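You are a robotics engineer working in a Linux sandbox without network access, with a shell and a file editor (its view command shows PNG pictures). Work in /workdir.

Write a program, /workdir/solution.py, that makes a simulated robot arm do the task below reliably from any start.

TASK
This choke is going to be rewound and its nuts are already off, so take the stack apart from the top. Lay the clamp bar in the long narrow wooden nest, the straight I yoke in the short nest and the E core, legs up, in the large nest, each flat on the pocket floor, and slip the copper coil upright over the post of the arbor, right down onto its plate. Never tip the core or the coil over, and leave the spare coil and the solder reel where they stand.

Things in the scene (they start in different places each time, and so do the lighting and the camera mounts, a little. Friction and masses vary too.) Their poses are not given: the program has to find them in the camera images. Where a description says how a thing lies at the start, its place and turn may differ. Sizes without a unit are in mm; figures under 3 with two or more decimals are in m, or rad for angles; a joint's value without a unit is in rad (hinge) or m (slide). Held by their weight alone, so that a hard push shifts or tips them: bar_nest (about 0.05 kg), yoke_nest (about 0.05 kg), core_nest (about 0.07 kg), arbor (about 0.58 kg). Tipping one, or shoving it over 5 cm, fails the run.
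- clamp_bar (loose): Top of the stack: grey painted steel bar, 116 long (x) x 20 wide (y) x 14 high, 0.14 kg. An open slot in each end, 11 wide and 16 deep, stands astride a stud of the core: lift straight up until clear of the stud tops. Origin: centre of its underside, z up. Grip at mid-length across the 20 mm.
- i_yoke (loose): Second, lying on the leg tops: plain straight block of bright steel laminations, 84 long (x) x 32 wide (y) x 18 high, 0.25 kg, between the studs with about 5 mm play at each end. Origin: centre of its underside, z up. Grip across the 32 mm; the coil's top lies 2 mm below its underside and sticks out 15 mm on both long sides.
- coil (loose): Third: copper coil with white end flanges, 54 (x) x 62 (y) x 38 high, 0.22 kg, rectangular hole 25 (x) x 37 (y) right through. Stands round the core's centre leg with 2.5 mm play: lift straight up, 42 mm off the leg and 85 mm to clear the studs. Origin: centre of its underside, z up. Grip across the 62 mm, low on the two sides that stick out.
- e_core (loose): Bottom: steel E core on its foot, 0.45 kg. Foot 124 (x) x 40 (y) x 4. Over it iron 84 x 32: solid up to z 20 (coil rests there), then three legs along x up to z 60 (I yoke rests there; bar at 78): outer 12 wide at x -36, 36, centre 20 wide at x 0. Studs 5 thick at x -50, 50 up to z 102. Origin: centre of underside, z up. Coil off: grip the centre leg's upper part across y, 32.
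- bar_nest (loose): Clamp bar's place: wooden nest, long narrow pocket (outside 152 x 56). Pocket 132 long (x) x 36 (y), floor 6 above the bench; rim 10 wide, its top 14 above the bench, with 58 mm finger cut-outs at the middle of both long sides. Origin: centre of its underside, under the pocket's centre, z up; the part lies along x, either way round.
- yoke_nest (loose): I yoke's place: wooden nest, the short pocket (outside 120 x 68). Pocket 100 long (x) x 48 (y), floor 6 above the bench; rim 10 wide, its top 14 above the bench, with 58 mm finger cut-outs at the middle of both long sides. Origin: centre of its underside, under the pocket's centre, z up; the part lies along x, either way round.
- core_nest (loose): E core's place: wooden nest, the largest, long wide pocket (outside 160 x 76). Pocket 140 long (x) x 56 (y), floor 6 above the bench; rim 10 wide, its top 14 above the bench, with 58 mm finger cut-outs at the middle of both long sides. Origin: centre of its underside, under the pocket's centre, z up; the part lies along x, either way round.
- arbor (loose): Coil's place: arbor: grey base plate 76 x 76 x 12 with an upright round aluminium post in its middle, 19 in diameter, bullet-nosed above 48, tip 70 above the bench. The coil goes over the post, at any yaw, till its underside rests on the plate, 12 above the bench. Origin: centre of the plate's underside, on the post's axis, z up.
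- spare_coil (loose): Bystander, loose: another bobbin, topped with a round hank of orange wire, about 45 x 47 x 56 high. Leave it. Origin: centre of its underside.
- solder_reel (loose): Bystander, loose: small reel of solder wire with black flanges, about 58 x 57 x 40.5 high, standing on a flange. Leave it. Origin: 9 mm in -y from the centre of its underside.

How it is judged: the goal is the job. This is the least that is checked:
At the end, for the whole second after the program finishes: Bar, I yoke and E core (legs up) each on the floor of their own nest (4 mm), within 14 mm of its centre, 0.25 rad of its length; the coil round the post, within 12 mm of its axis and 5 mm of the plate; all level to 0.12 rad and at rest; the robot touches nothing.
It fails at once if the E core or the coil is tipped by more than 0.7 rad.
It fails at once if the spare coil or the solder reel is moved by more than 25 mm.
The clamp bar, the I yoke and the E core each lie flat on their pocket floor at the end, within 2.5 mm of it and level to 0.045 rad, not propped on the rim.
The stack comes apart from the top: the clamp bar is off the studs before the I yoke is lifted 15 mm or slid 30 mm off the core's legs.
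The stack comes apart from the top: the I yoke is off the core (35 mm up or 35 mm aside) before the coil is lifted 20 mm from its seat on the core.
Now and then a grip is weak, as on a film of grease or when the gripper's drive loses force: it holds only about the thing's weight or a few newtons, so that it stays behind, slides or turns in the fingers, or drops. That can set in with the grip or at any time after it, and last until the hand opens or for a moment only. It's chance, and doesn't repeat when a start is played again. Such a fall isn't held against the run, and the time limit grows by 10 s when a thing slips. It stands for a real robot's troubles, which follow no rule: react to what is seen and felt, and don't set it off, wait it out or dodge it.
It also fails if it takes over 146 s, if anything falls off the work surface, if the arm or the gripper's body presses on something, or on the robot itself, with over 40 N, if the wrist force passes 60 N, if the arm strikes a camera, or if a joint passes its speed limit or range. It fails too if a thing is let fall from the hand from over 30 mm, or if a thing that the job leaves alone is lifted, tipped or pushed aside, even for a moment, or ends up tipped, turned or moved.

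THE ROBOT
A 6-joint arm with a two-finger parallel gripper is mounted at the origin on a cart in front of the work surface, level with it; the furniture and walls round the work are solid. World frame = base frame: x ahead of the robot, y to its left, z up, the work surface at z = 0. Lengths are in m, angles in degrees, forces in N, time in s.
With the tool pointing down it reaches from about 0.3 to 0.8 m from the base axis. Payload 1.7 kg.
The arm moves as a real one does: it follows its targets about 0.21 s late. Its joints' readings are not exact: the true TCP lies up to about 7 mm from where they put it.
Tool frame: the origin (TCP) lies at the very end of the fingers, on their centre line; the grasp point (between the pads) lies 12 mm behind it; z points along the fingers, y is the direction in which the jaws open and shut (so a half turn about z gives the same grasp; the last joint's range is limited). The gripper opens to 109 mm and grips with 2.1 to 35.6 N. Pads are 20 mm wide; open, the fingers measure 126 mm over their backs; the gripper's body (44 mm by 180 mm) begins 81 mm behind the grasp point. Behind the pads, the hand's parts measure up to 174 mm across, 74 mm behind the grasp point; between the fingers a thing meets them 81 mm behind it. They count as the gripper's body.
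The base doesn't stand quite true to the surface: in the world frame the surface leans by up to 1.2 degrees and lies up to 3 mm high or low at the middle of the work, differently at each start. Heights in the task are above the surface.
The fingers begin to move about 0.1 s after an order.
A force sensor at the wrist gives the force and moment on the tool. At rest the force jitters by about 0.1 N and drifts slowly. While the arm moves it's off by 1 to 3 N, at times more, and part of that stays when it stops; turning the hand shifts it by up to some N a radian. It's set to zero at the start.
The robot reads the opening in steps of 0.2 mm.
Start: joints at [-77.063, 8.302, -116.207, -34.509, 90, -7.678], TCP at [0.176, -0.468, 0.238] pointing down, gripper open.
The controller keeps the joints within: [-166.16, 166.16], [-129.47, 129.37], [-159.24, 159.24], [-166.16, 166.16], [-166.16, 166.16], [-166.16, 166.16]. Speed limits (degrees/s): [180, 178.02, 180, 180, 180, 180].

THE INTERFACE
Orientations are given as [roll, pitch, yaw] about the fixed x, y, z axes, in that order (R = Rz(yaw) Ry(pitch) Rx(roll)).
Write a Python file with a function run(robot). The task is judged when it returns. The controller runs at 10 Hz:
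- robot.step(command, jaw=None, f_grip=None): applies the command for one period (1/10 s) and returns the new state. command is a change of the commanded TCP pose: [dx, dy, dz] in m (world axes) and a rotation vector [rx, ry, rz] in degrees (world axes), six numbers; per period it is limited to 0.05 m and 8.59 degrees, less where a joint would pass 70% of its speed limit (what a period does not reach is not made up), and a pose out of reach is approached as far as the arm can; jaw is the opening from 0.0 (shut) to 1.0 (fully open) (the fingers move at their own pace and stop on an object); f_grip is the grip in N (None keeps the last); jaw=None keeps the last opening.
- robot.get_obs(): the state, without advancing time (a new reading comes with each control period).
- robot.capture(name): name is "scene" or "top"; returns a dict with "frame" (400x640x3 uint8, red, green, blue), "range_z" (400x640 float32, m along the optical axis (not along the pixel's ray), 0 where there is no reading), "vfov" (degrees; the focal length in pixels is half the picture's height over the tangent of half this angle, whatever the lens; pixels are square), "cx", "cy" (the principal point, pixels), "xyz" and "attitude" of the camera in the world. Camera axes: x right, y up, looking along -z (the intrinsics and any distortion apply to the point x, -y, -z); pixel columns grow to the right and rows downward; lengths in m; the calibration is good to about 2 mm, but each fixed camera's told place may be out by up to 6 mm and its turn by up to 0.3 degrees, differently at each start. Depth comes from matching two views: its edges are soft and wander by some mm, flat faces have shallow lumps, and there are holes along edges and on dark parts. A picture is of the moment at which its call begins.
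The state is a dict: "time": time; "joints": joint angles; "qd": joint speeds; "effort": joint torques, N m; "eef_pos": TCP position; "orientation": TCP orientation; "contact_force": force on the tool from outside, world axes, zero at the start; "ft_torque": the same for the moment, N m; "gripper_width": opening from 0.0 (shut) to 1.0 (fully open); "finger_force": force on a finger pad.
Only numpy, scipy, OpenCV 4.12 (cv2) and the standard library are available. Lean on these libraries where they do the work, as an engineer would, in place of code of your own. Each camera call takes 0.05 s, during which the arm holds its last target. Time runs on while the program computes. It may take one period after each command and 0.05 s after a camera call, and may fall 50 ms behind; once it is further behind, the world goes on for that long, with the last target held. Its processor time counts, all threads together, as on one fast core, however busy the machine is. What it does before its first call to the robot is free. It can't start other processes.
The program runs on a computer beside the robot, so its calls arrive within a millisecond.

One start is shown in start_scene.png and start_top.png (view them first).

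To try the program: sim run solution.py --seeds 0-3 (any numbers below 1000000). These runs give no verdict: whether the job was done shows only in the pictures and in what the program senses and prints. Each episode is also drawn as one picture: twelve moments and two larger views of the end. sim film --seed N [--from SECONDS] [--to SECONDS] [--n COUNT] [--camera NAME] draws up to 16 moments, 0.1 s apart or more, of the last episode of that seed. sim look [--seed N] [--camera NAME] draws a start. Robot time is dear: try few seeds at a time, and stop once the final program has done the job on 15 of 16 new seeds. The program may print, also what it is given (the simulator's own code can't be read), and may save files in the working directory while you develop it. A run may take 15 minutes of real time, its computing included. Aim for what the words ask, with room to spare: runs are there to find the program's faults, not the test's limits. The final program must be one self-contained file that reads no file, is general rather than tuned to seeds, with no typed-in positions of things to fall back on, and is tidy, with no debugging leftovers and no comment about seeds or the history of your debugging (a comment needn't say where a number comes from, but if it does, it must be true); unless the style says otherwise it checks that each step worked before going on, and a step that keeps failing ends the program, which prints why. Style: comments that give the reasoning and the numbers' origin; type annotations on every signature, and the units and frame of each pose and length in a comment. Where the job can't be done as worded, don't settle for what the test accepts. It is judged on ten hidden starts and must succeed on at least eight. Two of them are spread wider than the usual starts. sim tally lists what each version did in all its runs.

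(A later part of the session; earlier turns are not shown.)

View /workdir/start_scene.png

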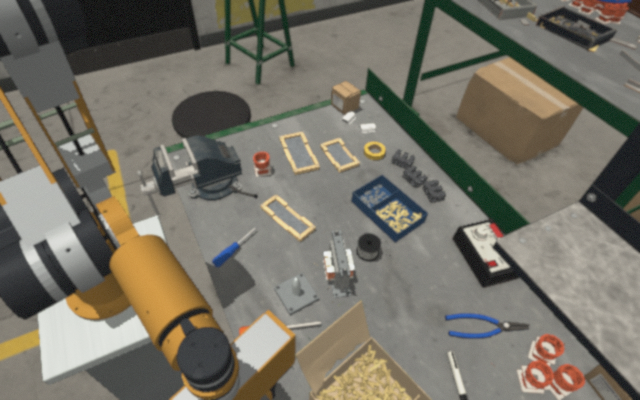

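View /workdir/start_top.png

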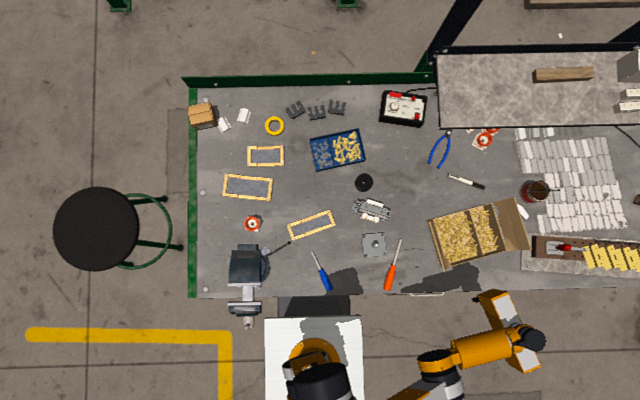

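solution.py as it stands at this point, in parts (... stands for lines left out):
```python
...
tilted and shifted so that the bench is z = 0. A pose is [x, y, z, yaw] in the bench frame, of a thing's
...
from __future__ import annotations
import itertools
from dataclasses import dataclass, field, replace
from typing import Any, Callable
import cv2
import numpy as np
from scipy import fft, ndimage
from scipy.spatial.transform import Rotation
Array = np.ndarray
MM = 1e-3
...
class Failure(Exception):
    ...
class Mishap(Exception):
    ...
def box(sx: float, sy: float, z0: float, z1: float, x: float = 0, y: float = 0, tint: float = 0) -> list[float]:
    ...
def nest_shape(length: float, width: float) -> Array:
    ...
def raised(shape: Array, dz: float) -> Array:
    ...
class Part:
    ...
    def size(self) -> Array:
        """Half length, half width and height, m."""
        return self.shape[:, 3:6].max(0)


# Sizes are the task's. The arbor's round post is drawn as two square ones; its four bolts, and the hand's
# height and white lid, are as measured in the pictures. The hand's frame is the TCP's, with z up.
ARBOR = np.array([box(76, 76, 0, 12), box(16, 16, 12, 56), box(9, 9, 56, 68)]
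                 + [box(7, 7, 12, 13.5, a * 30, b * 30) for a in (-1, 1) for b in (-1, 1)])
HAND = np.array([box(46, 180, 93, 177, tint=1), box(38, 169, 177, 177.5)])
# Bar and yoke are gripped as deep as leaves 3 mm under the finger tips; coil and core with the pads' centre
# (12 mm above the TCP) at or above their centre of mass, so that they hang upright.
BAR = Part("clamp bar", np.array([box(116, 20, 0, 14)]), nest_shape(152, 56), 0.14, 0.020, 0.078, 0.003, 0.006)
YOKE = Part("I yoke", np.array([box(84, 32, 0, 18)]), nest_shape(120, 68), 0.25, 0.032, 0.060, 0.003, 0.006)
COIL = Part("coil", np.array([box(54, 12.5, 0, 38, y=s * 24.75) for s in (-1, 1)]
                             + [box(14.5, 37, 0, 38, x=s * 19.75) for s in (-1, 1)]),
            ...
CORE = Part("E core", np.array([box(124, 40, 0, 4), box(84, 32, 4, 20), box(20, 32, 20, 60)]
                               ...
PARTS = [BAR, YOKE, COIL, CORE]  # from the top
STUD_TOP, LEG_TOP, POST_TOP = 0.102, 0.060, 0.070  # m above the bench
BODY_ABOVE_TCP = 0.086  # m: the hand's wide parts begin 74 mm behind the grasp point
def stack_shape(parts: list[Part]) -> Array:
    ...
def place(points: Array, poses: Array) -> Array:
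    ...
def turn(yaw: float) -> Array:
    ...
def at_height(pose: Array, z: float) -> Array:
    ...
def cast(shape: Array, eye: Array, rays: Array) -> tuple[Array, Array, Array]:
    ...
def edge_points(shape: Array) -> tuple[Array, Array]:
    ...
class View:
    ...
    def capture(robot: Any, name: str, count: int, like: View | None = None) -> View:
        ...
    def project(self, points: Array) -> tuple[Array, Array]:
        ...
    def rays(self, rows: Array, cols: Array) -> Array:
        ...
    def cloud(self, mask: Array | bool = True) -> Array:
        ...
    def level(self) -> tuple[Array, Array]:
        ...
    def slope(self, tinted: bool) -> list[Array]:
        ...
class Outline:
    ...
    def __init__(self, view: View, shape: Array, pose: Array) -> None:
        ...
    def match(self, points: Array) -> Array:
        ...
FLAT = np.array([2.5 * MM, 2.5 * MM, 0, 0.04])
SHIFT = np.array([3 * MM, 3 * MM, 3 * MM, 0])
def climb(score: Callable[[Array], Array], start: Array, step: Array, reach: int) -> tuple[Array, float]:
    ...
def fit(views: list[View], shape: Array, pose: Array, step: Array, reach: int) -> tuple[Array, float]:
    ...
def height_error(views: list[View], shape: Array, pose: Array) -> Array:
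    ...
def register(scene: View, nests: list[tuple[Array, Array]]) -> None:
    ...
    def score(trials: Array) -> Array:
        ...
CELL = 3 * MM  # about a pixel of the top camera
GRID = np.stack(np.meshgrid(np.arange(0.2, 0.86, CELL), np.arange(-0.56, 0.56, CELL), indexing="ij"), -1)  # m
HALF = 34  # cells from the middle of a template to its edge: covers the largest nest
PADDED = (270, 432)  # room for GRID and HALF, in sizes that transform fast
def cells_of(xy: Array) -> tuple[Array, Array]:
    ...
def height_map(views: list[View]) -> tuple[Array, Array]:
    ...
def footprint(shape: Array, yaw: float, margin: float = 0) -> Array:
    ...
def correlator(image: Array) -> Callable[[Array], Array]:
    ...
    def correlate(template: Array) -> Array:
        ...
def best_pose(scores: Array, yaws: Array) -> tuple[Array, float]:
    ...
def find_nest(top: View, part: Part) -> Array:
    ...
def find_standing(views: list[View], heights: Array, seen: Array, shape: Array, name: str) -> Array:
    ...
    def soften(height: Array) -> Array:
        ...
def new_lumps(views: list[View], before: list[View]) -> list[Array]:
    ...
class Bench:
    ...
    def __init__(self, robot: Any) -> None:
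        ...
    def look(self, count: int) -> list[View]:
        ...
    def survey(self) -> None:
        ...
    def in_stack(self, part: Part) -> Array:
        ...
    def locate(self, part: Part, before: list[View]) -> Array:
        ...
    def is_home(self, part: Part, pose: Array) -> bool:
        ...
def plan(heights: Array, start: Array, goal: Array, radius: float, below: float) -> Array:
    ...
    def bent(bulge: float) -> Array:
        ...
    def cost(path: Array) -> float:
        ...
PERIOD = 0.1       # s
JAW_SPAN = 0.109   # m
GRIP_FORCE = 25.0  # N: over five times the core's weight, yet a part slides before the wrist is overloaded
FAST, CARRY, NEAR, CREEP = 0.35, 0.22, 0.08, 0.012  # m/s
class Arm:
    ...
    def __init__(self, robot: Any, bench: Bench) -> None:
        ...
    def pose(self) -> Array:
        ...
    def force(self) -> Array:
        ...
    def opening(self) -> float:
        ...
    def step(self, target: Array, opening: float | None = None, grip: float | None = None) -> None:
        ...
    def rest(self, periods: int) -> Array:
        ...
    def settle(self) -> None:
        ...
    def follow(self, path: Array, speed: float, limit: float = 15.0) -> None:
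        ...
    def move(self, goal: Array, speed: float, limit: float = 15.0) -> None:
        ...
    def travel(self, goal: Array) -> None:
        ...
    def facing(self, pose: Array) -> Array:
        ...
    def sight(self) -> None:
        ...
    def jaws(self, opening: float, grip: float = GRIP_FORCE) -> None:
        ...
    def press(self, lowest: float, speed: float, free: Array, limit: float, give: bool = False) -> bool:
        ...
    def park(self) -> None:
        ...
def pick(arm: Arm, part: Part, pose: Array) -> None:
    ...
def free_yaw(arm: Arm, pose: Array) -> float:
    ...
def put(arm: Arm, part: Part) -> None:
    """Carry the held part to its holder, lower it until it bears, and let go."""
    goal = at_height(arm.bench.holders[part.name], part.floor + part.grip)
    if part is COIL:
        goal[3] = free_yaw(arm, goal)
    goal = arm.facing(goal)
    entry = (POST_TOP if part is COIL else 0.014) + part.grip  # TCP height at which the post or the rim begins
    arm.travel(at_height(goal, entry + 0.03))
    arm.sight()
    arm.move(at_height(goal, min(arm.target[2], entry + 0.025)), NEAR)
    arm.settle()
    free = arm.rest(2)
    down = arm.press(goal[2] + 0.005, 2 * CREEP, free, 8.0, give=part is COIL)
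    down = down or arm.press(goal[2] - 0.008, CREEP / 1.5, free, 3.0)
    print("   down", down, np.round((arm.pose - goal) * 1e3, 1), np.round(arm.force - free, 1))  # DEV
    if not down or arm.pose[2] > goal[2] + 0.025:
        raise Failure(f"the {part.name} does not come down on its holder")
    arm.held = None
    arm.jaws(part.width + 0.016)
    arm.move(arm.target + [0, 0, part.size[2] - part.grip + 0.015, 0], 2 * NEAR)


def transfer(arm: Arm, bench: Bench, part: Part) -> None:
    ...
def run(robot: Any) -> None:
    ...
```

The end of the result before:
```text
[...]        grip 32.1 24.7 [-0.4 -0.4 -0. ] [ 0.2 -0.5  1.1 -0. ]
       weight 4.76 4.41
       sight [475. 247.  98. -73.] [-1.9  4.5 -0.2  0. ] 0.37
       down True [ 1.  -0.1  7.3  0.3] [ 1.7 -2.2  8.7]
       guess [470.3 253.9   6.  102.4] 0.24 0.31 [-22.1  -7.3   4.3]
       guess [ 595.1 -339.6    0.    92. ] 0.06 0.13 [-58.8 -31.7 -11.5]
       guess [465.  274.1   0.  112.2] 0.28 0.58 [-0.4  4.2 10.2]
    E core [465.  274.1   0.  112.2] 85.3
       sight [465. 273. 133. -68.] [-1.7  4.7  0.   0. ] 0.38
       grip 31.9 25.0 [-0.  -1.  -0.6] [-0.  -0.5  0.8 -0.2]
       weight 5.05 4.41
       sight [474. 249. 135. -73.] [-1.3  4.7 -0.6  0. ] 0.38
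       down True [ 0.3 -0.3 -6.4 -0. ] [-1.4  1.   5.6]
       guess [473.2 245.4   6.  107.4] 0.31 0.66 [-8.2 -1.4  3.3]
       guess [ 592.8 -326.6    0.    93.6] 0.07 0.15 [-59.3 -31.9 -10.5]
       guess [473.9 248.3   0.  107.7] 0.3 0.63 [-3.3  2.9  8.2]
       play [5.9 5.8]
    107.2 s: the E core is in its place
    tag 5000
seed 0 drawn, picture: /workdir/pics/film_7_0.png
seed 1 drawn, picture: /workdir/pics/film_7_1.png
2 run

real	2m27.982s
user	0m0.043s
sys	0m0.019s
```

```bash
cd /workdir; ls -la d/r*; rm d/r*; python3 - <<'E'
s=open('wrap.txt').read()
s=s.replace("    pickle.dump((w.log,w.shots),open(f'd/r{tag}.pkl','wb'))\n","""    os.makedirs(f'd/r{tag}',exist_ok=True)
    for f in os.listdir(f'd/r{tag}'): os.remove(f'd/r{tag}/'+f)
    pickle.dump(w.log,open(f'd/r{tag}/log.pkl','wb'))
    for i,(t,n,c) in enumerate(w.shots): pickle.dump((t,n,dict(c,range_z=(c['range_z']*1e4).clip(0,65000).astype(np.uint16))),open(f'd/r{tag}/s{i:03d}.pkl','wb'))
""")
open('wrap.txt','w').write(s)
E
sim film --seed 1 --from 12.5 --to 18 --n 12 --camera scene
```

View /workdir/pics/film_7_1.png

```text
-rw-r--r-- 1 agent agent 67108864 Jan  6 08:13 d/r2849.pkl
-rw-r--r-- 1 agent agent 67108864 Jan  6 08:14 d/r5000.pkl
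picture: /workdir/pics/part_0_1.png
```

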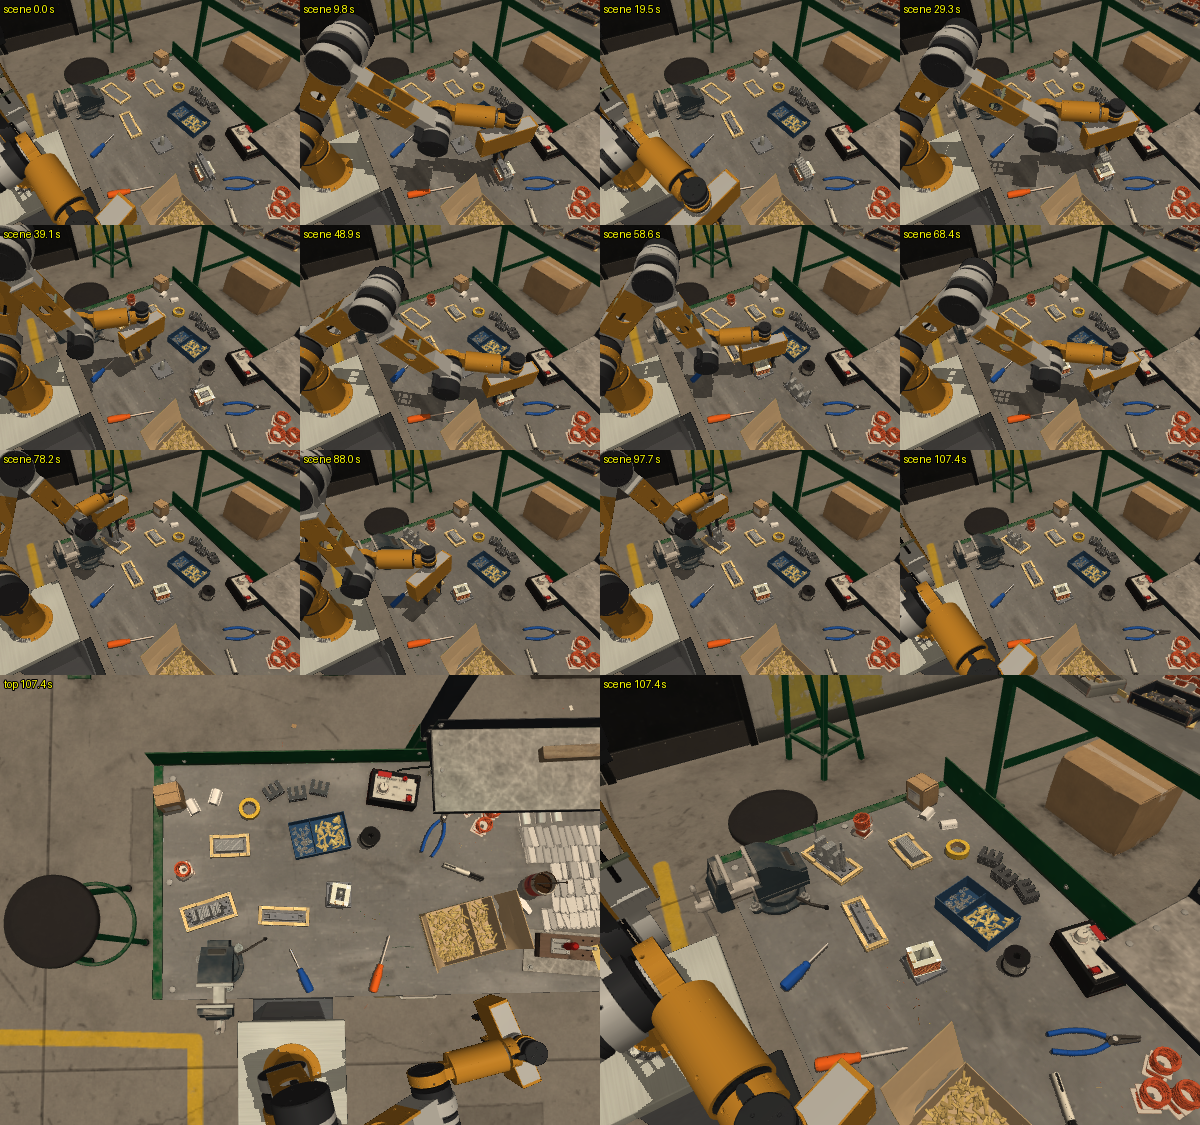

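```bash
cd /workdir; cat > probe.txt <<'E'

def run(robot):
    bench=Bench(robot); arm=Arm(robot,bench)
    arm.jaws(0.0)
    for name,pose,z in [('bar top',bench.stack,.092)]+[(p.name,bench.holders[p.name],.006) for p in (BAR,YOKE,CORE)]:
        g=arm.facing(at_height(pose,z)); arm.travel(at_height(g,z+.07)); arm.sight()
        arm.move(at_height(g,z+.025),NEAR); arm.sight(); arm.move(at_height(g,z+.011),NEAR); arm.settle()
        free=arm.rest(3); d=arm.press(z-.006,.005,free,2.0); print(name,d,'touch at',np.round((arm.pose-g)*1e3,1),np.round(arm.force-free,1))
        arm.move(at_height(g,z+.04),NEAR)
E
cat solution.py probe.txt wrap.txt > dev.py; sim run dev.py --seeds 1-3
```

```text
seed 1: ran (33.12 s, 1.12 s of it while the program computed)
  peaks (forces smoothed over 0.04 s; joint_speed as a share of its limit): {'wrist_N': 6.25, 'joint_speed': 0.37}
  printed:
       sight [ 583. -343.  164. -100.] [-3.6  3.6 -3.6  0. ] 0.49
       sight [ 584. -343.  118. -100.] [-3.6  3.9 -4.3  0. ] 0.49
    bar top True touch at [ 0.6 -0.7  3.9  0.1] [-0.6  0.8  4.9]
       sight [448.  23.  76. -93.] [-2.6  5.1 -0.8  0. ] 0.42
       sight [449.  24.  32. -93.] [-3.4  5.2 -0.8  0. ] 0.42
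    clamp bar True touch at [ 0.6 -0.5  5.  -0. ] [-2.   0.3  6.6]
       sight [666. 182.  77. -88.] [-2.8  3.6 -0.8  0. ] 0.35
       sight [666. 182.  32. -88.] [-3.2  4.5 -0.9  0. ] 0.37
    I yoke True touch at [ 0.7 -0.4  5.2  0. ] [-1.4  0.1  3.8]
       sight [475. 246.  76. -73.] [-1.7  4.3  0.   0. ] 0.37
       sight [475. 247.  32. -73.] [-2.8  4.3  0.4  0. ] 0.34
    E core True touch at [ 0.6 -0.   5.6  0.1] [-1.6 -0.6  5.4]
    tag 5000
seed 2: ran (30.62 s, 0.92 s of it while the program computed)
  peaks (forces smoothed over 0.04 s; joint_speed as a share of its limit): {'wrist_N': 7.51, 'joint_speed': 0.44}
  printed:
       sight [ 579. -185.  162.  -47.] [ 3.6 -1.3  6.9  0. ] 0.52
       sight [ 579. -185.  118.  -47.] [ 3.8 -1.1  6.4  0. ] 0.5
    bar top True touch at [ 0.5 -0.2  4.4 -0.1] [-1.3 -0.4  4.8]
       sight [ 523.   -8.   76. -106.] [ 4.1 -0.8  8.1  0. ] 0.36
       sight [ 521.   -8.   32. -106.] [ 4.5 -0.8  7.7  0. ] 0.35
    clamp bar True touch at [ 0.6 -0.   5.2  0.4] [-1.8  0.2  6. ]
       sight [ 410. -159.   76. -103.] [ 3.4 -0.2  6.9  0. ] 0.39
       sight [ 408. -161.   31. -103.] [ 4.1 -0.4  6.8  0. ] 0.42
    I yoke True touch at [ 0.5 -0.3  4.7  0.1] [-1.9  1.   7.7]
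       sight [ 640.  153.   76. -105.] [ 4.7 -2.2  8.6  0. ] 0.38
       sight [ 640.  154.   32. -105.] [ 4.9 -2.2  8.6  0. ] 0.37
    E core True touch at [ 0.7 -0.1  6.  -0.4] [-1.5 -0.2  5.1]
    tag 3464
seed 3: ran (25.39 s, 1.19 s of it while the program computed)
  peaks (forces smoothed over 0.04 s; joint_speed as a share of its limit): {'wrist_N': 43.65, 'joint_speed': 0.45}
  printed:
       sight [ 528. -251.  162. -144.] [ 0.6 -6.   6.   0. ] 0.51
       sight [ 529. -251.  118. -144.] [ 0.6 -6.   5.4  0. ] 0.48
    bar top True touch at [ 0.4 -0.3  3.7 -0.1] [-1.7  0.   5. ]
       sight [ 476.  -67.   77. -103.] [ 0.4 -5.8  5.4  0. ] 0.43
       sight [ 475.  -66.   31. -102.] [ 0.8 -6.   5.2  0. ] 0.39
    clamp bar True touch at [ 0.5 -0.2  4.1 -0.2] [-2.3  0.4  6.6]
       sight [ 393. -291.  205.  -89.] [ 0.9 -5.8  6.8  0. ] 0.49
       sight [ 393. -291.   32.  -89.] [-0.2 -6.2  6.   0. ] 0.49
    I yoke True touch at [-0.1 -0.1 12.1 -0.5] [-3.4  2.6  4.8]
    Traceback (most recent call last):
      File "/workdir/dev.py", line 780, in run
        try: _run(w)
             ~~~~^^^
      File "/workdir/dev.py", line 766, in run
        arm.move(at_height(g,z+.04),NEAR)
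        ~~~~~~~~^^^^^^^^^^^^^^^^^^^^^^^^^
      File "/workdir/dev.py", line 602, in move
        self.follow(goal[None], speed, limit)
        ~~~~~~~~~~~^^^^^^^^^^^^^^^^^^^^^^^^^^
      File "/workdir/dev.py", line 598, in follow
        raise Mishap("the hand ran into something")
    program.Mishap: the hand ran into something
    tag 5860
seed 1 drawn, picture: /workdir/pics/film_10_1.png
seed 2 drawn, picture: /workdir/pics/film_10_2.png
seed 3 drawn, picture: /workdir/pics/film_10_3.png
3 run
```

```bash
cd /workdir; sim film --seed 3 --from 20 --to 25.3 --n 8 --camera scene; cat > lg.py <<'E'
import pickle,sys,numpy as np
np.set_printoptions(suppress=True,precision=1,linewidth=200,floatmode='fixed')
L=pickle.load(open(f'd/r{sys.argv[1]}/log.pkl','rb'))
for o in L:
    if float(sys.argv[2])<=o['time']<=float(sys.argv[3]): print('%.2f'%o['time'],o['eef_pos']*1e3,o['cmd'][:3]*1e3,o['contact_force'],o['ft_torque']*100,'%.1f %.1f'%(o['gripper_width']*109,o['finger_force']))
E
python3 lg.py 5860 19.5 26; ls -t pics | head -2
```

View /workdir/pics/film_10_3.png

```text
picture: /workdir/pics/part_1_3.png
19.59 [ 389.0 -285.7  198.3] [ 0.1 -0.0 -3.0] [ 0.2 -0.2 -0.0] [ 1.4  1.6 -0.7] 0.4 0.0
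19.69 [ 390.0 -286.7  196.8] [ 0.1 -0.0 -3.8] [ 0.5 -0.1  0.4] [ 0.1  0.5 -0.5] 0.4 0.0
19.79 [ 389.6 -286.2  192.6] [ 0.1 -0.0 -4.4] [ 0.6 -0.8 -0.1] [0.5 1.1 0.6] 0.4 0.0
19.89 [ 389.3 -286.0  188.2] [ 0.1 -0.0 -5.0] [ 0.2 -0.3  0.1] [1.4 0.6 0.7] 0.4 0.0
19.99 [ 389.2 -285.9  183.5] [ 0.1 -0.0 -5.6] [ 0.0 -0.0  0.0] [-0.0  1.5  0.7] 0.4 0.0
20.09 [ 389.2 -285.9  178.4] [ 0.1 -0.0 -6.1] [ 0.0 -0.3 -0.4] [-0.1  1.4 -0.2] 0.4 0.0
20.19 [ 389.2 -285.9  172.8] [ 0.1 -0.0 -6.5] [ 0.0 -0.5 -0.3] [0.8 0.9 0.3] 0.4 0.0
20.29 [ 389.3 -286.0  166.7] [ 0.1 -0.0 -6.9] [-0.2  0.1 -0.6] [-0.3  1.1 -0.6] 0.4 0.0
20.39 [ 389.3 -286.0  160.1] [ 0.1 -0.0 -7.2] [-0.2 -0.7 -0.4] [-0.3  1.1 -0.4] 0.4 0.0
20.49 [ 389.4 -286.1  153.3] [ 0.1 -0.0 -7.5] [-0.1 -0.5  0.5] [-0.8  1.0  0.9] 0.4 0.0
20.59 [ 389.5 -286.2  146.0] [ 0.1 -0.0 -7.7] [ 0.3 -0.0 -0.1] [0.7 0.6 0.6] 0.4 0.0
20.69 [ 389.6 -286.3  138.6] [ 0.1 -0.0 -7.9] [-0.5 -0.7 -0.2] [0.2 0.8 0.7] 0.4 0.0
20.79 [ 389.7 -286.3  130.9] [ 0.1 -0.0 -7.9] [ 0.2 -0.7 -0.7] [0.3 0.5 0.5] 0.4 0.0
20.89 [ 389.7 -286.4  123.1] [ 0.1 -0.0 -8.0] [ 0.3 -0.4  0.5] [-1.0  1.6  0.1] 0.4 0.0
20.99 [ 389.8 -286.5  115.2] [ 0.1 -0.0 -7.9] [-0.1  0.1 -0.0] [0.5 1.5 0.2] 0.4 0.0
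21.09 [ 389.9 -286.6  107.2] [ 0.1 -0.0 -7.9] [-0.3 -0.7 -0.4] [-0.7  0.6  0.6] 0.4 0.0
21.19 [ 390.0 -286.6   99.3] [ 0.1 -0.0 -7.7] [ 0.5  0.2 -0.2] [-1.3  0.4  0.4] 0.4 0.0
21.29 [ 390.0 -286.7   91.4] [ 0.1 -0.0 -7.5] [-0.0 -0.2  0.1] [-0.9  0.5 -0.2] 0.4 0.0
21.39 [ 390.1 -286.8   83.7] [ 0.1 -0.0 -7.2] [-0.3  0.0  0.3] [ 1.7  0.9 -0.3] 0.4 0.0
21.49 [ 390.2 -286.8   76.3] [ 0.1 -0.0 -6.9] [0.4 0.3 0.2] [ 0.7  1.3 -0.4] 0.4 0.0
21.59 [ 390.6 -286.4   69.1] [ 0.1 -0.0 -6.5] [-0.4 -0.3  0.2] [-1.2 -0.5  0.9] 0.4 0.0
21.69 [ 391.0 -286.1   62.3] [ 0.1 -0.0 -6.1] [0.2 0.0 0.4] [1.1 1.3 0.0] 0.4 0.0
21.79 [ 391.3 -285.9   55.8] [ 0.1 -0.0 -5.6] [ 0.3 -0.1 -0.0] [0.1 0.5 0.1] 0.4 0.0
21.89 [ 391.5 -285.8   49.8] [ 0.1 -0.0 -5.0] [ 0.4 -0.3 -0.4] [-0.3  0.7  0.3] 0.4 0.0
21.99 [ 391.5 -285.6   44.1] [ 0.1 -0.0 -4.4] [ 0.0  0.1 -0.8] [1.0 1.5 1.0] 0.4 0.0
22.09 [ 391.3 -285.3   38.9] [ 0.1 -0.0 -3.8] [ 0.1 -0.4 -0.6] [ 0.5  0.2 -0.6] 0.4 0.0
22.19 [ 391.1 -285.0   34.4] [ 0.1 -0.0 -3.0] [ 0.1 -0.2 -0.1] [0.9 0.8 0.1] 0.4 0.0
22.29 [ 390.8 -284.7   30.4] [ 0.0 -0.0 -2.2] [-0.0 -0.1  0.2] [-0.8 -0.6  0.1] 0.4 0.0
22.39 [ 390.6 -284.4   27.3] [ 0.0 -0.0 -1.4] [-0.2 -0.0 -0.3] [1.0 1.7 0.0] 0.4 0.0
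22.49 [ 390.9 -284.6   25.2] [ 0.0 -0.0 -0.5] [-0.2 -0.2 -0.1] [0.7 1.4 0.1] 0.4 0.0
22.59 [ 391.4 -285.1   24.2] [0.0 0.0 0.0] [ 0.1 -0.4  0.1] [ 0.7  1.1 -0.4] 0.4 0.0
22.79 [ 391.9 -285.6   23.7] [ 0.4  0.1 -3.4] [ 0.1 -0.0  0.0] [ 0.0  0.5 -0.7] 0.4 0.0
22.89 [ 392.4 -285.9   22.7] [ 0.7  0.2 -6.4] [-0.1 -0.0  0.2] [0.2 1.7 1.0] 0.4 0.0
22.99 [ 392.8 -285.8   19.2] [ 0.4  0.1 -3.4] [ 0.4 -0.5 -0.1] [0.4 1.4 0.2] 0.4 0.0
23.09 [ 392.8 -285.3   14.1] [0.0 0.0 0.0] [ 0.0 -0.1 -0.5] [0.1 1.0 0.6] 0.4 0.0
23.19 [ 393.0 -285.2   11.6] [0.0 0.0 0.0] [-12.2  10.3  21.9] [193.7 257.0  -9.1] 0.4 11.3
23.29 [ 393.1 -285.3   11.5] [0.0 0.0 0.0] [-17.2  13.2  26.5] [249.0 355.7 -12.3] 0.4 13.5
23.39 [ 393.2 -285.3   11.4] [0.0 0.0 0.0] [-19.1  14.8  29.2] [281.7 399.6 -13.1] 0.4 14.8
23.49 [ 393.2 -285.3   11.4] [0.0 0.0 0.0] [-20.3  15.6  30.4] [296.8 420.5 -15.2] 0.4 15.5
23.59 [ 393.2 -285.3   11.4] [ 0.0  0.0 -0.5] [-20.9  16.1  31.0] [305.7 432.1 -14.5] 0.4 15.9
23.69 [ 393.3 -285.4   11.3] [-0.0 -0.0  1.6] [-22.3  17.1  33.5] [326.7 460.0 -15.0] 0.4 17.1
23.79 [ 393.3 -285.4   11.3] [-0.0 -0.0  2.1] [-22.2  17.2  33.1] [325.5 457.3 -15.8] 0.4 16.9
23.89 [ 393.2 -285.4   11.4] [-0.1 -0.0  5.2] [-19.6  15.0  21.9] [280.6 407.3 -15.5] 0.4 11.2
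23.99 [ 393.7 -285.5   13.0] [-0.1 -0.0  6.7] [-0.1 -0.3 -0.5] [0.1 2.2 0.0] 0.4 0.0
24.09 [ 394.1 -285.9   17.6] [  0.6  -0.3 -10.3] [ 0.2  0.1 -0.5] [0.9 1.1 0.1] 0.4 0.0
part_1_3.png
film_10_3.png
```

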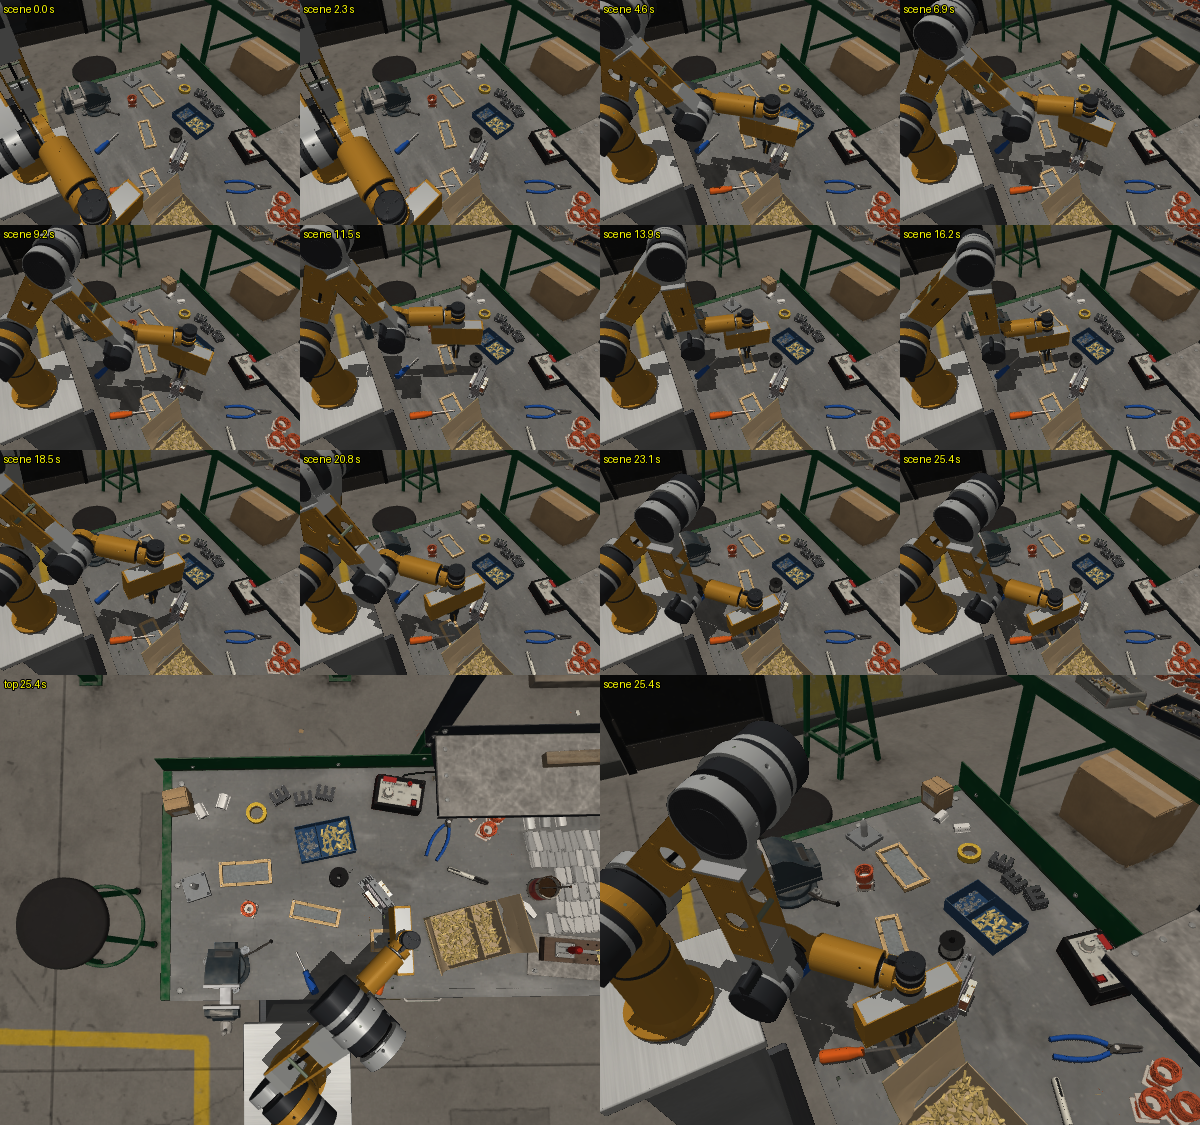

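```bash
cd /workdir; python3 lg.py 5000 0 40 | awk '{l[NR]=$0} END{for(i=1;i<=NR;i++)print l[i]}' | sed -n '62,82p;128,150p'
sed -i 's/HAND = np.array(\[box(46, 180, 93, 177, tint=1), box(38, 169, 177, 177.5)\])/HAND = np.array([box(46, 180, 97.5, 181.5, tint=1), box(38, 169, 181.5, 182)])/; s/down = arm.press(goal\[2\] + 0.005, 2 \* CREEP/down = arm.press(goal[2] + 0.005, CREEP/' solution.py; cat solution.py wrap.txt > dev.py; sim run dev.py --seeds 3
```

```text
7.82 [ 588.9 -347.3  103.8] [-0.0  0.0 -0.5] [-0.9 -0.2  0.4] [-0.1 -0.6 -0.8] 0.4 0.0
7.92 [ 589.0 -347.4  103.7] [-0.0  0.0 -0.5] [-1.0 -0.4  0.2] [-0.5 -1.3 -1.3] 0.4 0.0
8.02 [ 588.7 -347.2  102.8] [-0.0  0.0 -0.5] [-0.7 -0.1  0.5] [ 1.6 -0.5  0.2] 0.4 0.0
8.12 [ 588.6 -347.2  102.1] [-0.0  0.0 -0.5] [-0.9 -0.2  0.4] [ 0.1 -1.4 -1.5] 0.4 0.0
8.22 [ 588.7 -347.2  101.7] [-0.0  0.0 -0.5] [-0.7  0.0  0.0] [-0.8 -1.3 -0.6] 0.4 0.0
8.32 [ 588.7 -347.2  101.3] [-0.0  0.0 -0.5] [-1.0 -0.3  0.2] [ 0.3 -0.6 -1.0] 0.4 0.0
8.42 [ 588.7 -347.2  100.8] [-0.0  0.0 -0.5] [-0.8 -0.2  0.4] [ 1.0 -0.1 -2.0] 0.4 0.0
8.52 [ 588.7 -347.2  100.4] [-0.0  0.0 -0.5] [-1.1 -0.2  0.4] [ 0.1 -0.2 -1.7] 0.4 0.0
8.62 [ 588.7 -347.2   99.9] [-0.0  0.0 -0.5] [-0.9 -0.1  0.1] [ 0.8 -0.4 -2.0] 0.4 0.0
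8.72 [ 588.7 -347.2   99.4] [-0.0  0.0 -0.5] [-1.0 -0.2  0.1] [-0.4 -0.8 -2.2] 0.4 0.0
8.82 [ 588.7 -347.2   98.9] [-0.0  0.0 -0.5] [-1.0 -0.4  0.3] [ 0.1 -0.2 -0.7] 0.4 0.0
8.92 [ 588.7 -347.2   98.4] [-0.0  0.0 -0.5] [-1.2 -0.1  0.2] [ 0.9 -0.1 -1.2] 0.4 0.0
9.02 [ 588.7 -347.2   97.9] [-0.0  0.0 -0.5] [-0.9 -0.2 -0.0] [ 0.9 -1.1 -1.3] 0.4 0.0
9.12 [ 588.7 -347.2   97.4] [-0.0  0.0 -0.5] [-0.9 -0.3  0.2] [ 0.6 -0.6 -1.9] 0.4 0.0
9.22 [ 588.6 -347.2   96.9] [-0.0  0.0 -0.5] [-0.7 -0.3  0.4] [ 0.4 -0.2 -1.4] 0.4 0.0
9.32 [ 588.6 -347.2   96.4] [-0.0  0.0 -0.5] [-0.9 -0.0  0.1] [ 0.2 -0.7 -1.1] 0.4 0.0
9.42 [ 588.6 -347.2   95.9] [-0.0  0.0 -0.5] [-0.9 -0.1  0.1] [-0.1 -1.0 -0.2] 0.4 0.0
9.52 [ 588.7 -347.2   95.5] [-0.0  0.0 -0.5] [-1.2  0.2  1.6] [ 6.6  6.9 -0.7] 0.4 0.6
9.62 [ 588.9 -347.4   95.4] [-0.0  0.0 -0.5] [-1.4  0.5  3.1] [11.3 11.8 -1.5] 0.4 1.4
9.72 [ 589.1 -347.5   95.4] [ 0.0 -0.0  2.4] [-1.5  0.7  5.0] [17.3 16.0 -1.1] 0.4 2.4
9.82 [ 589.1 -347.5   95.4] [ 0.0 -0.0  2.0] [-1.6  0.8  4.9] [17.0 16.2 -0.5] 0.4 2.3
14.62 [452.4  18.5  30.2] [ 0.3 -0.1 -6.7] [-0.6  0.1  0.3] [ 1.8 -0.3 -0.6] 0.4 0.0
14.72 [451.8  18.5  26.0] [ 0.1 -0.0 -3.6] [-0.6 -0.3  0.5] [ 0.3 -1.5  0.7] 0.4 0.0
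14.82 [450.4  18.6  20.3] [0.0 0.0 0.0] [-0.6 -0.4 -0.2] [ 0.1 -0.3 -0.0] 0.4 0.0
14.92 [449.6  18.6  16.8] [0.0 0.0 0.0] [-0.9  0.1 -0.2] [ 1.4  0.3 -1.9] 0.4 0.0
15.02 [450.8  18.5  16.6] [0.0 0.0 0.0] [-0.6 -0.7  0.1] [ 0.3 -1.4 -0.6] 0.4 0.0
15.12 [451.9  18.4  17.1] [0.0 0.0 0.0] [-0.9 -0.4  0.2] [-0.3 -0.6 -1.4] 0.4 0.0
15.22 [452.3  18.3  17.3] [0.0 0.0 0.0] [-0.8 -0.2 -0.1] [-0.1 -1.2 -1.4] 0.4 0.0
15.32 [452.4  18.3  17.2] [0.0 0.0 0.0] [-0.6 -0.1 -0.2] [-0.1 -1.9 -1.1] 0.4 0.0
15.42 [452.5  18.3  17.1] [0.0 0.0 0.0] [-0.5 -0.4  0.0] [ 1.9 -0.1 -0.5] 0.4 0.0
15.52 [452.5  18.3  17.1] [-0.0  0.0 -0.5] [-0.6 -0.3 -0.0] [ 0.6 -0.1 -0.1] 0.4 0.0
15.62 [452.6  18.3  16.9] [-0.0  0.0 -0.5] [-0.7 -0.4 -0.0] [ 0.7  0.2 -0.0] 0.4 0.0
15.72 [452.6  18.3  16.5] [-0.0  0.0 -0.5] [-0.6 -0.2 -0.1] [ 1.6 -1.3 -0.9] 0.4 0.0
15.82 [452.5  18.3  16.0] [-0.0  0.0 -0.5] [-0.7 -0.2 -0.3] [ 0.6 -0.9 -2.4] 0.4 0.0
15.92 [452.5  18.3  15.5] [-0.0  0.0 -0.5] [-0.7  0.0 -0.0] [ 1.4 -0.3 -1.1] 0.4 0.0
16.02 [452.5  18.3  15.0] [-0.0  0.0 -0.5] [-0.8 -0.2  0.1] [ 0.4 -1.4 -1.0] 0.4 0.0
16.12 [452.5  18.3  14.5] [-0.0  0.0 -0.5] [-0.9 -0.3 -0.0] [-0.1 -0.6 -1.4] 0.4 0.0
16.22 [452.5  18.3  14.0] [-0.0  0.0 -0.5] [-0.9 -0.5  0.2] [ 0.5 -0.6 -1.8] 0.4 0.0
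16.32 [452.5  18.3  13.5] [-0.0  0.0 -0.5] [-0.6  0.0  0.2] [-0.2 -1.5 -1.3] 0.4 0.0
16.42 [452.5  18.3  13.0] [-0.0  0.0 -0.5] [-0.7 -0.2  0.1] [-0.5 -0.3 -1.0] 0.4 0.0
16.52 [452.5  18.3  12.5] [-0.0  0.0 -0.5] [-0.9 -0.3  0.1] [ 0.4 -0.1 -1.8] 0.4 0.0
16.62 [452.5  18.3  12.0] [-0.0  0.0 -0.5] [-0.6  0.0  0.3] [-0.3 -0.8 -0.6] 0.4 0.0
16.72 [452.5  18.3  11.5] [-0.0  0.0 -0.5] [-0.8 -0.0  0.3] [-0.0 -0.7 -1.3] 0.4 0.0
16.82 [452.5  18.3  11.0] [-0.0  0.0 -0.5] [-0.9 -0.2  0.3] [-0.4 -0.1 -0.6] 0.4 0.0
seed 3: ran (95.84 s, 2.84 s of it while the program computed)
  peaks (forces smoothed over 0.04 s; joint_speed as a share of its limit): {'wrist_N': 18.61, 'joint_speed': 0.47}
  printed:
    clamp bar [ 529.1 -251.2   78.    36.2] 1.6
       sight [ 528. -251.  138. -144.] [ 0.4 -6.   1.3  0. ] 0.49
       grip 19.7 25.0 [0.3 0.2 0.3] [ 0.  -0.1  0.1 -0. ]
       weight 1.81 1.37
       sight [ 476.  -67.   54. -103.] [ 0.4 -6.   0.7  0. ] 0.41
       down True [ 1.2 -0.4  0.   0.1] [-4.2  0.8 12.3]
       guess [478.  -66.4   6.   77.9] 0.26 0.88 [-5.9 -2.6 -0.7]
       guess [ 523.3 -239.7   78.    33.9] 0.35 0.01 [-62.2 -27.8 -16.8]
       guess [ 524.7 -240.7  102.    36. ] 0.33 0.0 [-108.2  -55.5  -40.8]
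       guess [473.2 -63.9   5.3  78.1] 0.26 0.92 [-4.9 -1.8  0.2]
       play [6.2 4.5]
    20.2 s: the clamp bar is in its place
    I yoke [ 529.6 -251.5   60.    36.7] 20.2
       sight [ 528. -251.  130. -143.] [ 0.4 -6.   1.5  0. ] 0.48
       grip 31.9 25.0 [ 0.2  0.2 -0.6] [-0.  -0.1 -0.  -0. ]
       weight 2.59 2.45
       sight [ 394. -291.  100.  -89.] [-0.2 -5.4  1.1  0. ] 0.5
       down True [ 1.7 -1.6  8.1  0.1] [-2.4  2.9 16.3]
       guess [ 393.6 -290.8    6.    90.4] 0.4 0.51 [ 1.9  6.8 10.1]
       guess [ 528.  -246.9   60.    43.6] 0.31 0.06 [-34.2 -21.8 -17. ]
       guess [ 528.  -246.9   60.    43.6] 0.31 0.06 [-34.2 -21.8 -17. ]
       guess [ 392.9 -288.1   15.3   93. ] 0.36 0.68 [-8.3 -3.2  0.7]
    I yoke [ 392.9 -288.1   15.3   93. ] 39.4
       sight [ 392. -288.  205.  -87.] [ 0.8 -5.6  2.3  0. ] 0.5
       grip 32.1 24.8 [0.3 0.1 1.5] [ 0.2 -0.2  0.2  0.1]
       weight 2.68 2.45
       sight [ 393. -290.  100.  -88.] [ 0.6 -6.   1.9  0. ] 0.5
       down True [ 1.9 -1.4  9.3  0.6] [-2.5  6.5 20.6]
       guess [ 393.4 -293.1    6.    90.9] 0.39 0.51 [ 1.1  6.6 11.6]
       guess [ 529.4 -250.2   60.    38. ] 0.31 0.04 [-28.6 -21.3 -17.6]
       guess [ 529.4 -250.2   60.    38. ] 0.31 0.04 [-28.6 -21.3 -17.6]
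       guess [ 391.6 -291.6   17.    91.2] 0.37 0.55 [-10.6  -5.1   0.5]
    I yoke [ 391.6 -291.6   17.    91.2] 57.5
       sight [ 390. -292.  204.  -89.] [ 0.6 -5.8  2.6  0. ] 0.49
       grip 32.1 24.8 [-0.1  0.3  1.8] [ 0.2 -0.1  0.2  0.1]
       weight 2.81 2.45
       sight [ 393. -292.  100.  -89.] [ 0.4 -5.8  1.9  0. ] 0.5
       down True [ 1.6 -1.2 10.1  0.5] [-2.8  6.1 18.6]
       guess [ 392.8 -293.6    6.    91.9] 0.36 0.53 [ 0.5  6.3 11.9]
       guess [ 529.7 -249.9   60.    37.5] 0.31 0.04 [-27.9 -21.5 -17.8]
       guess [ 529.7 -249.9   60.    37.5] 0.31 0.04 [-27.9 -21.5 -17.8]
       guess [ 391.7 -296.9   16.8   92.1] 0.35 0.6 [-9.7 -4.1  1.2]
    I yoke [ 391.7 -296.9   16.8   92.1] 75.8
       sight [ 391. -297.  205.  -88.] [ 0.9 -5.8  2.6  0. ] 0.48
       grip 32.3 24.4 [0.1 0.4 1.7] [ 0.2 -0.1  0.2  0.1]
       weight 2.7 2.45
       sight [ 394. -292.   99.  -89.] [ 0.  -5.6  2.3  0. ] 0.49
       down True [ 1.9 -1.5  9.3  0.7] [-3.   6.2 21.2]
       guess [ 393.6 -290.9    6.    90.3] 0.4 0.52 [ 1.4  6.6 11.3]
       guess [ 528.  -247.2   60.    43.2] 0.31 0.04 [-31.2 -21.9 -17.3]
       guess [ 528.  -247.2   60.    43.2] 0.31 0.04 [-31.2 -21.9 -17.3]
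       guess [ 391.6 -288.5   16.4   91.6] 0.36 0.57 [-10.   -4.7   0.5]
    Stopped: the I yoke is not in its place after four tries
    tag 5860
seed 3 drawn, picture: /workdir/pics/film_11_3.png
1 run
```

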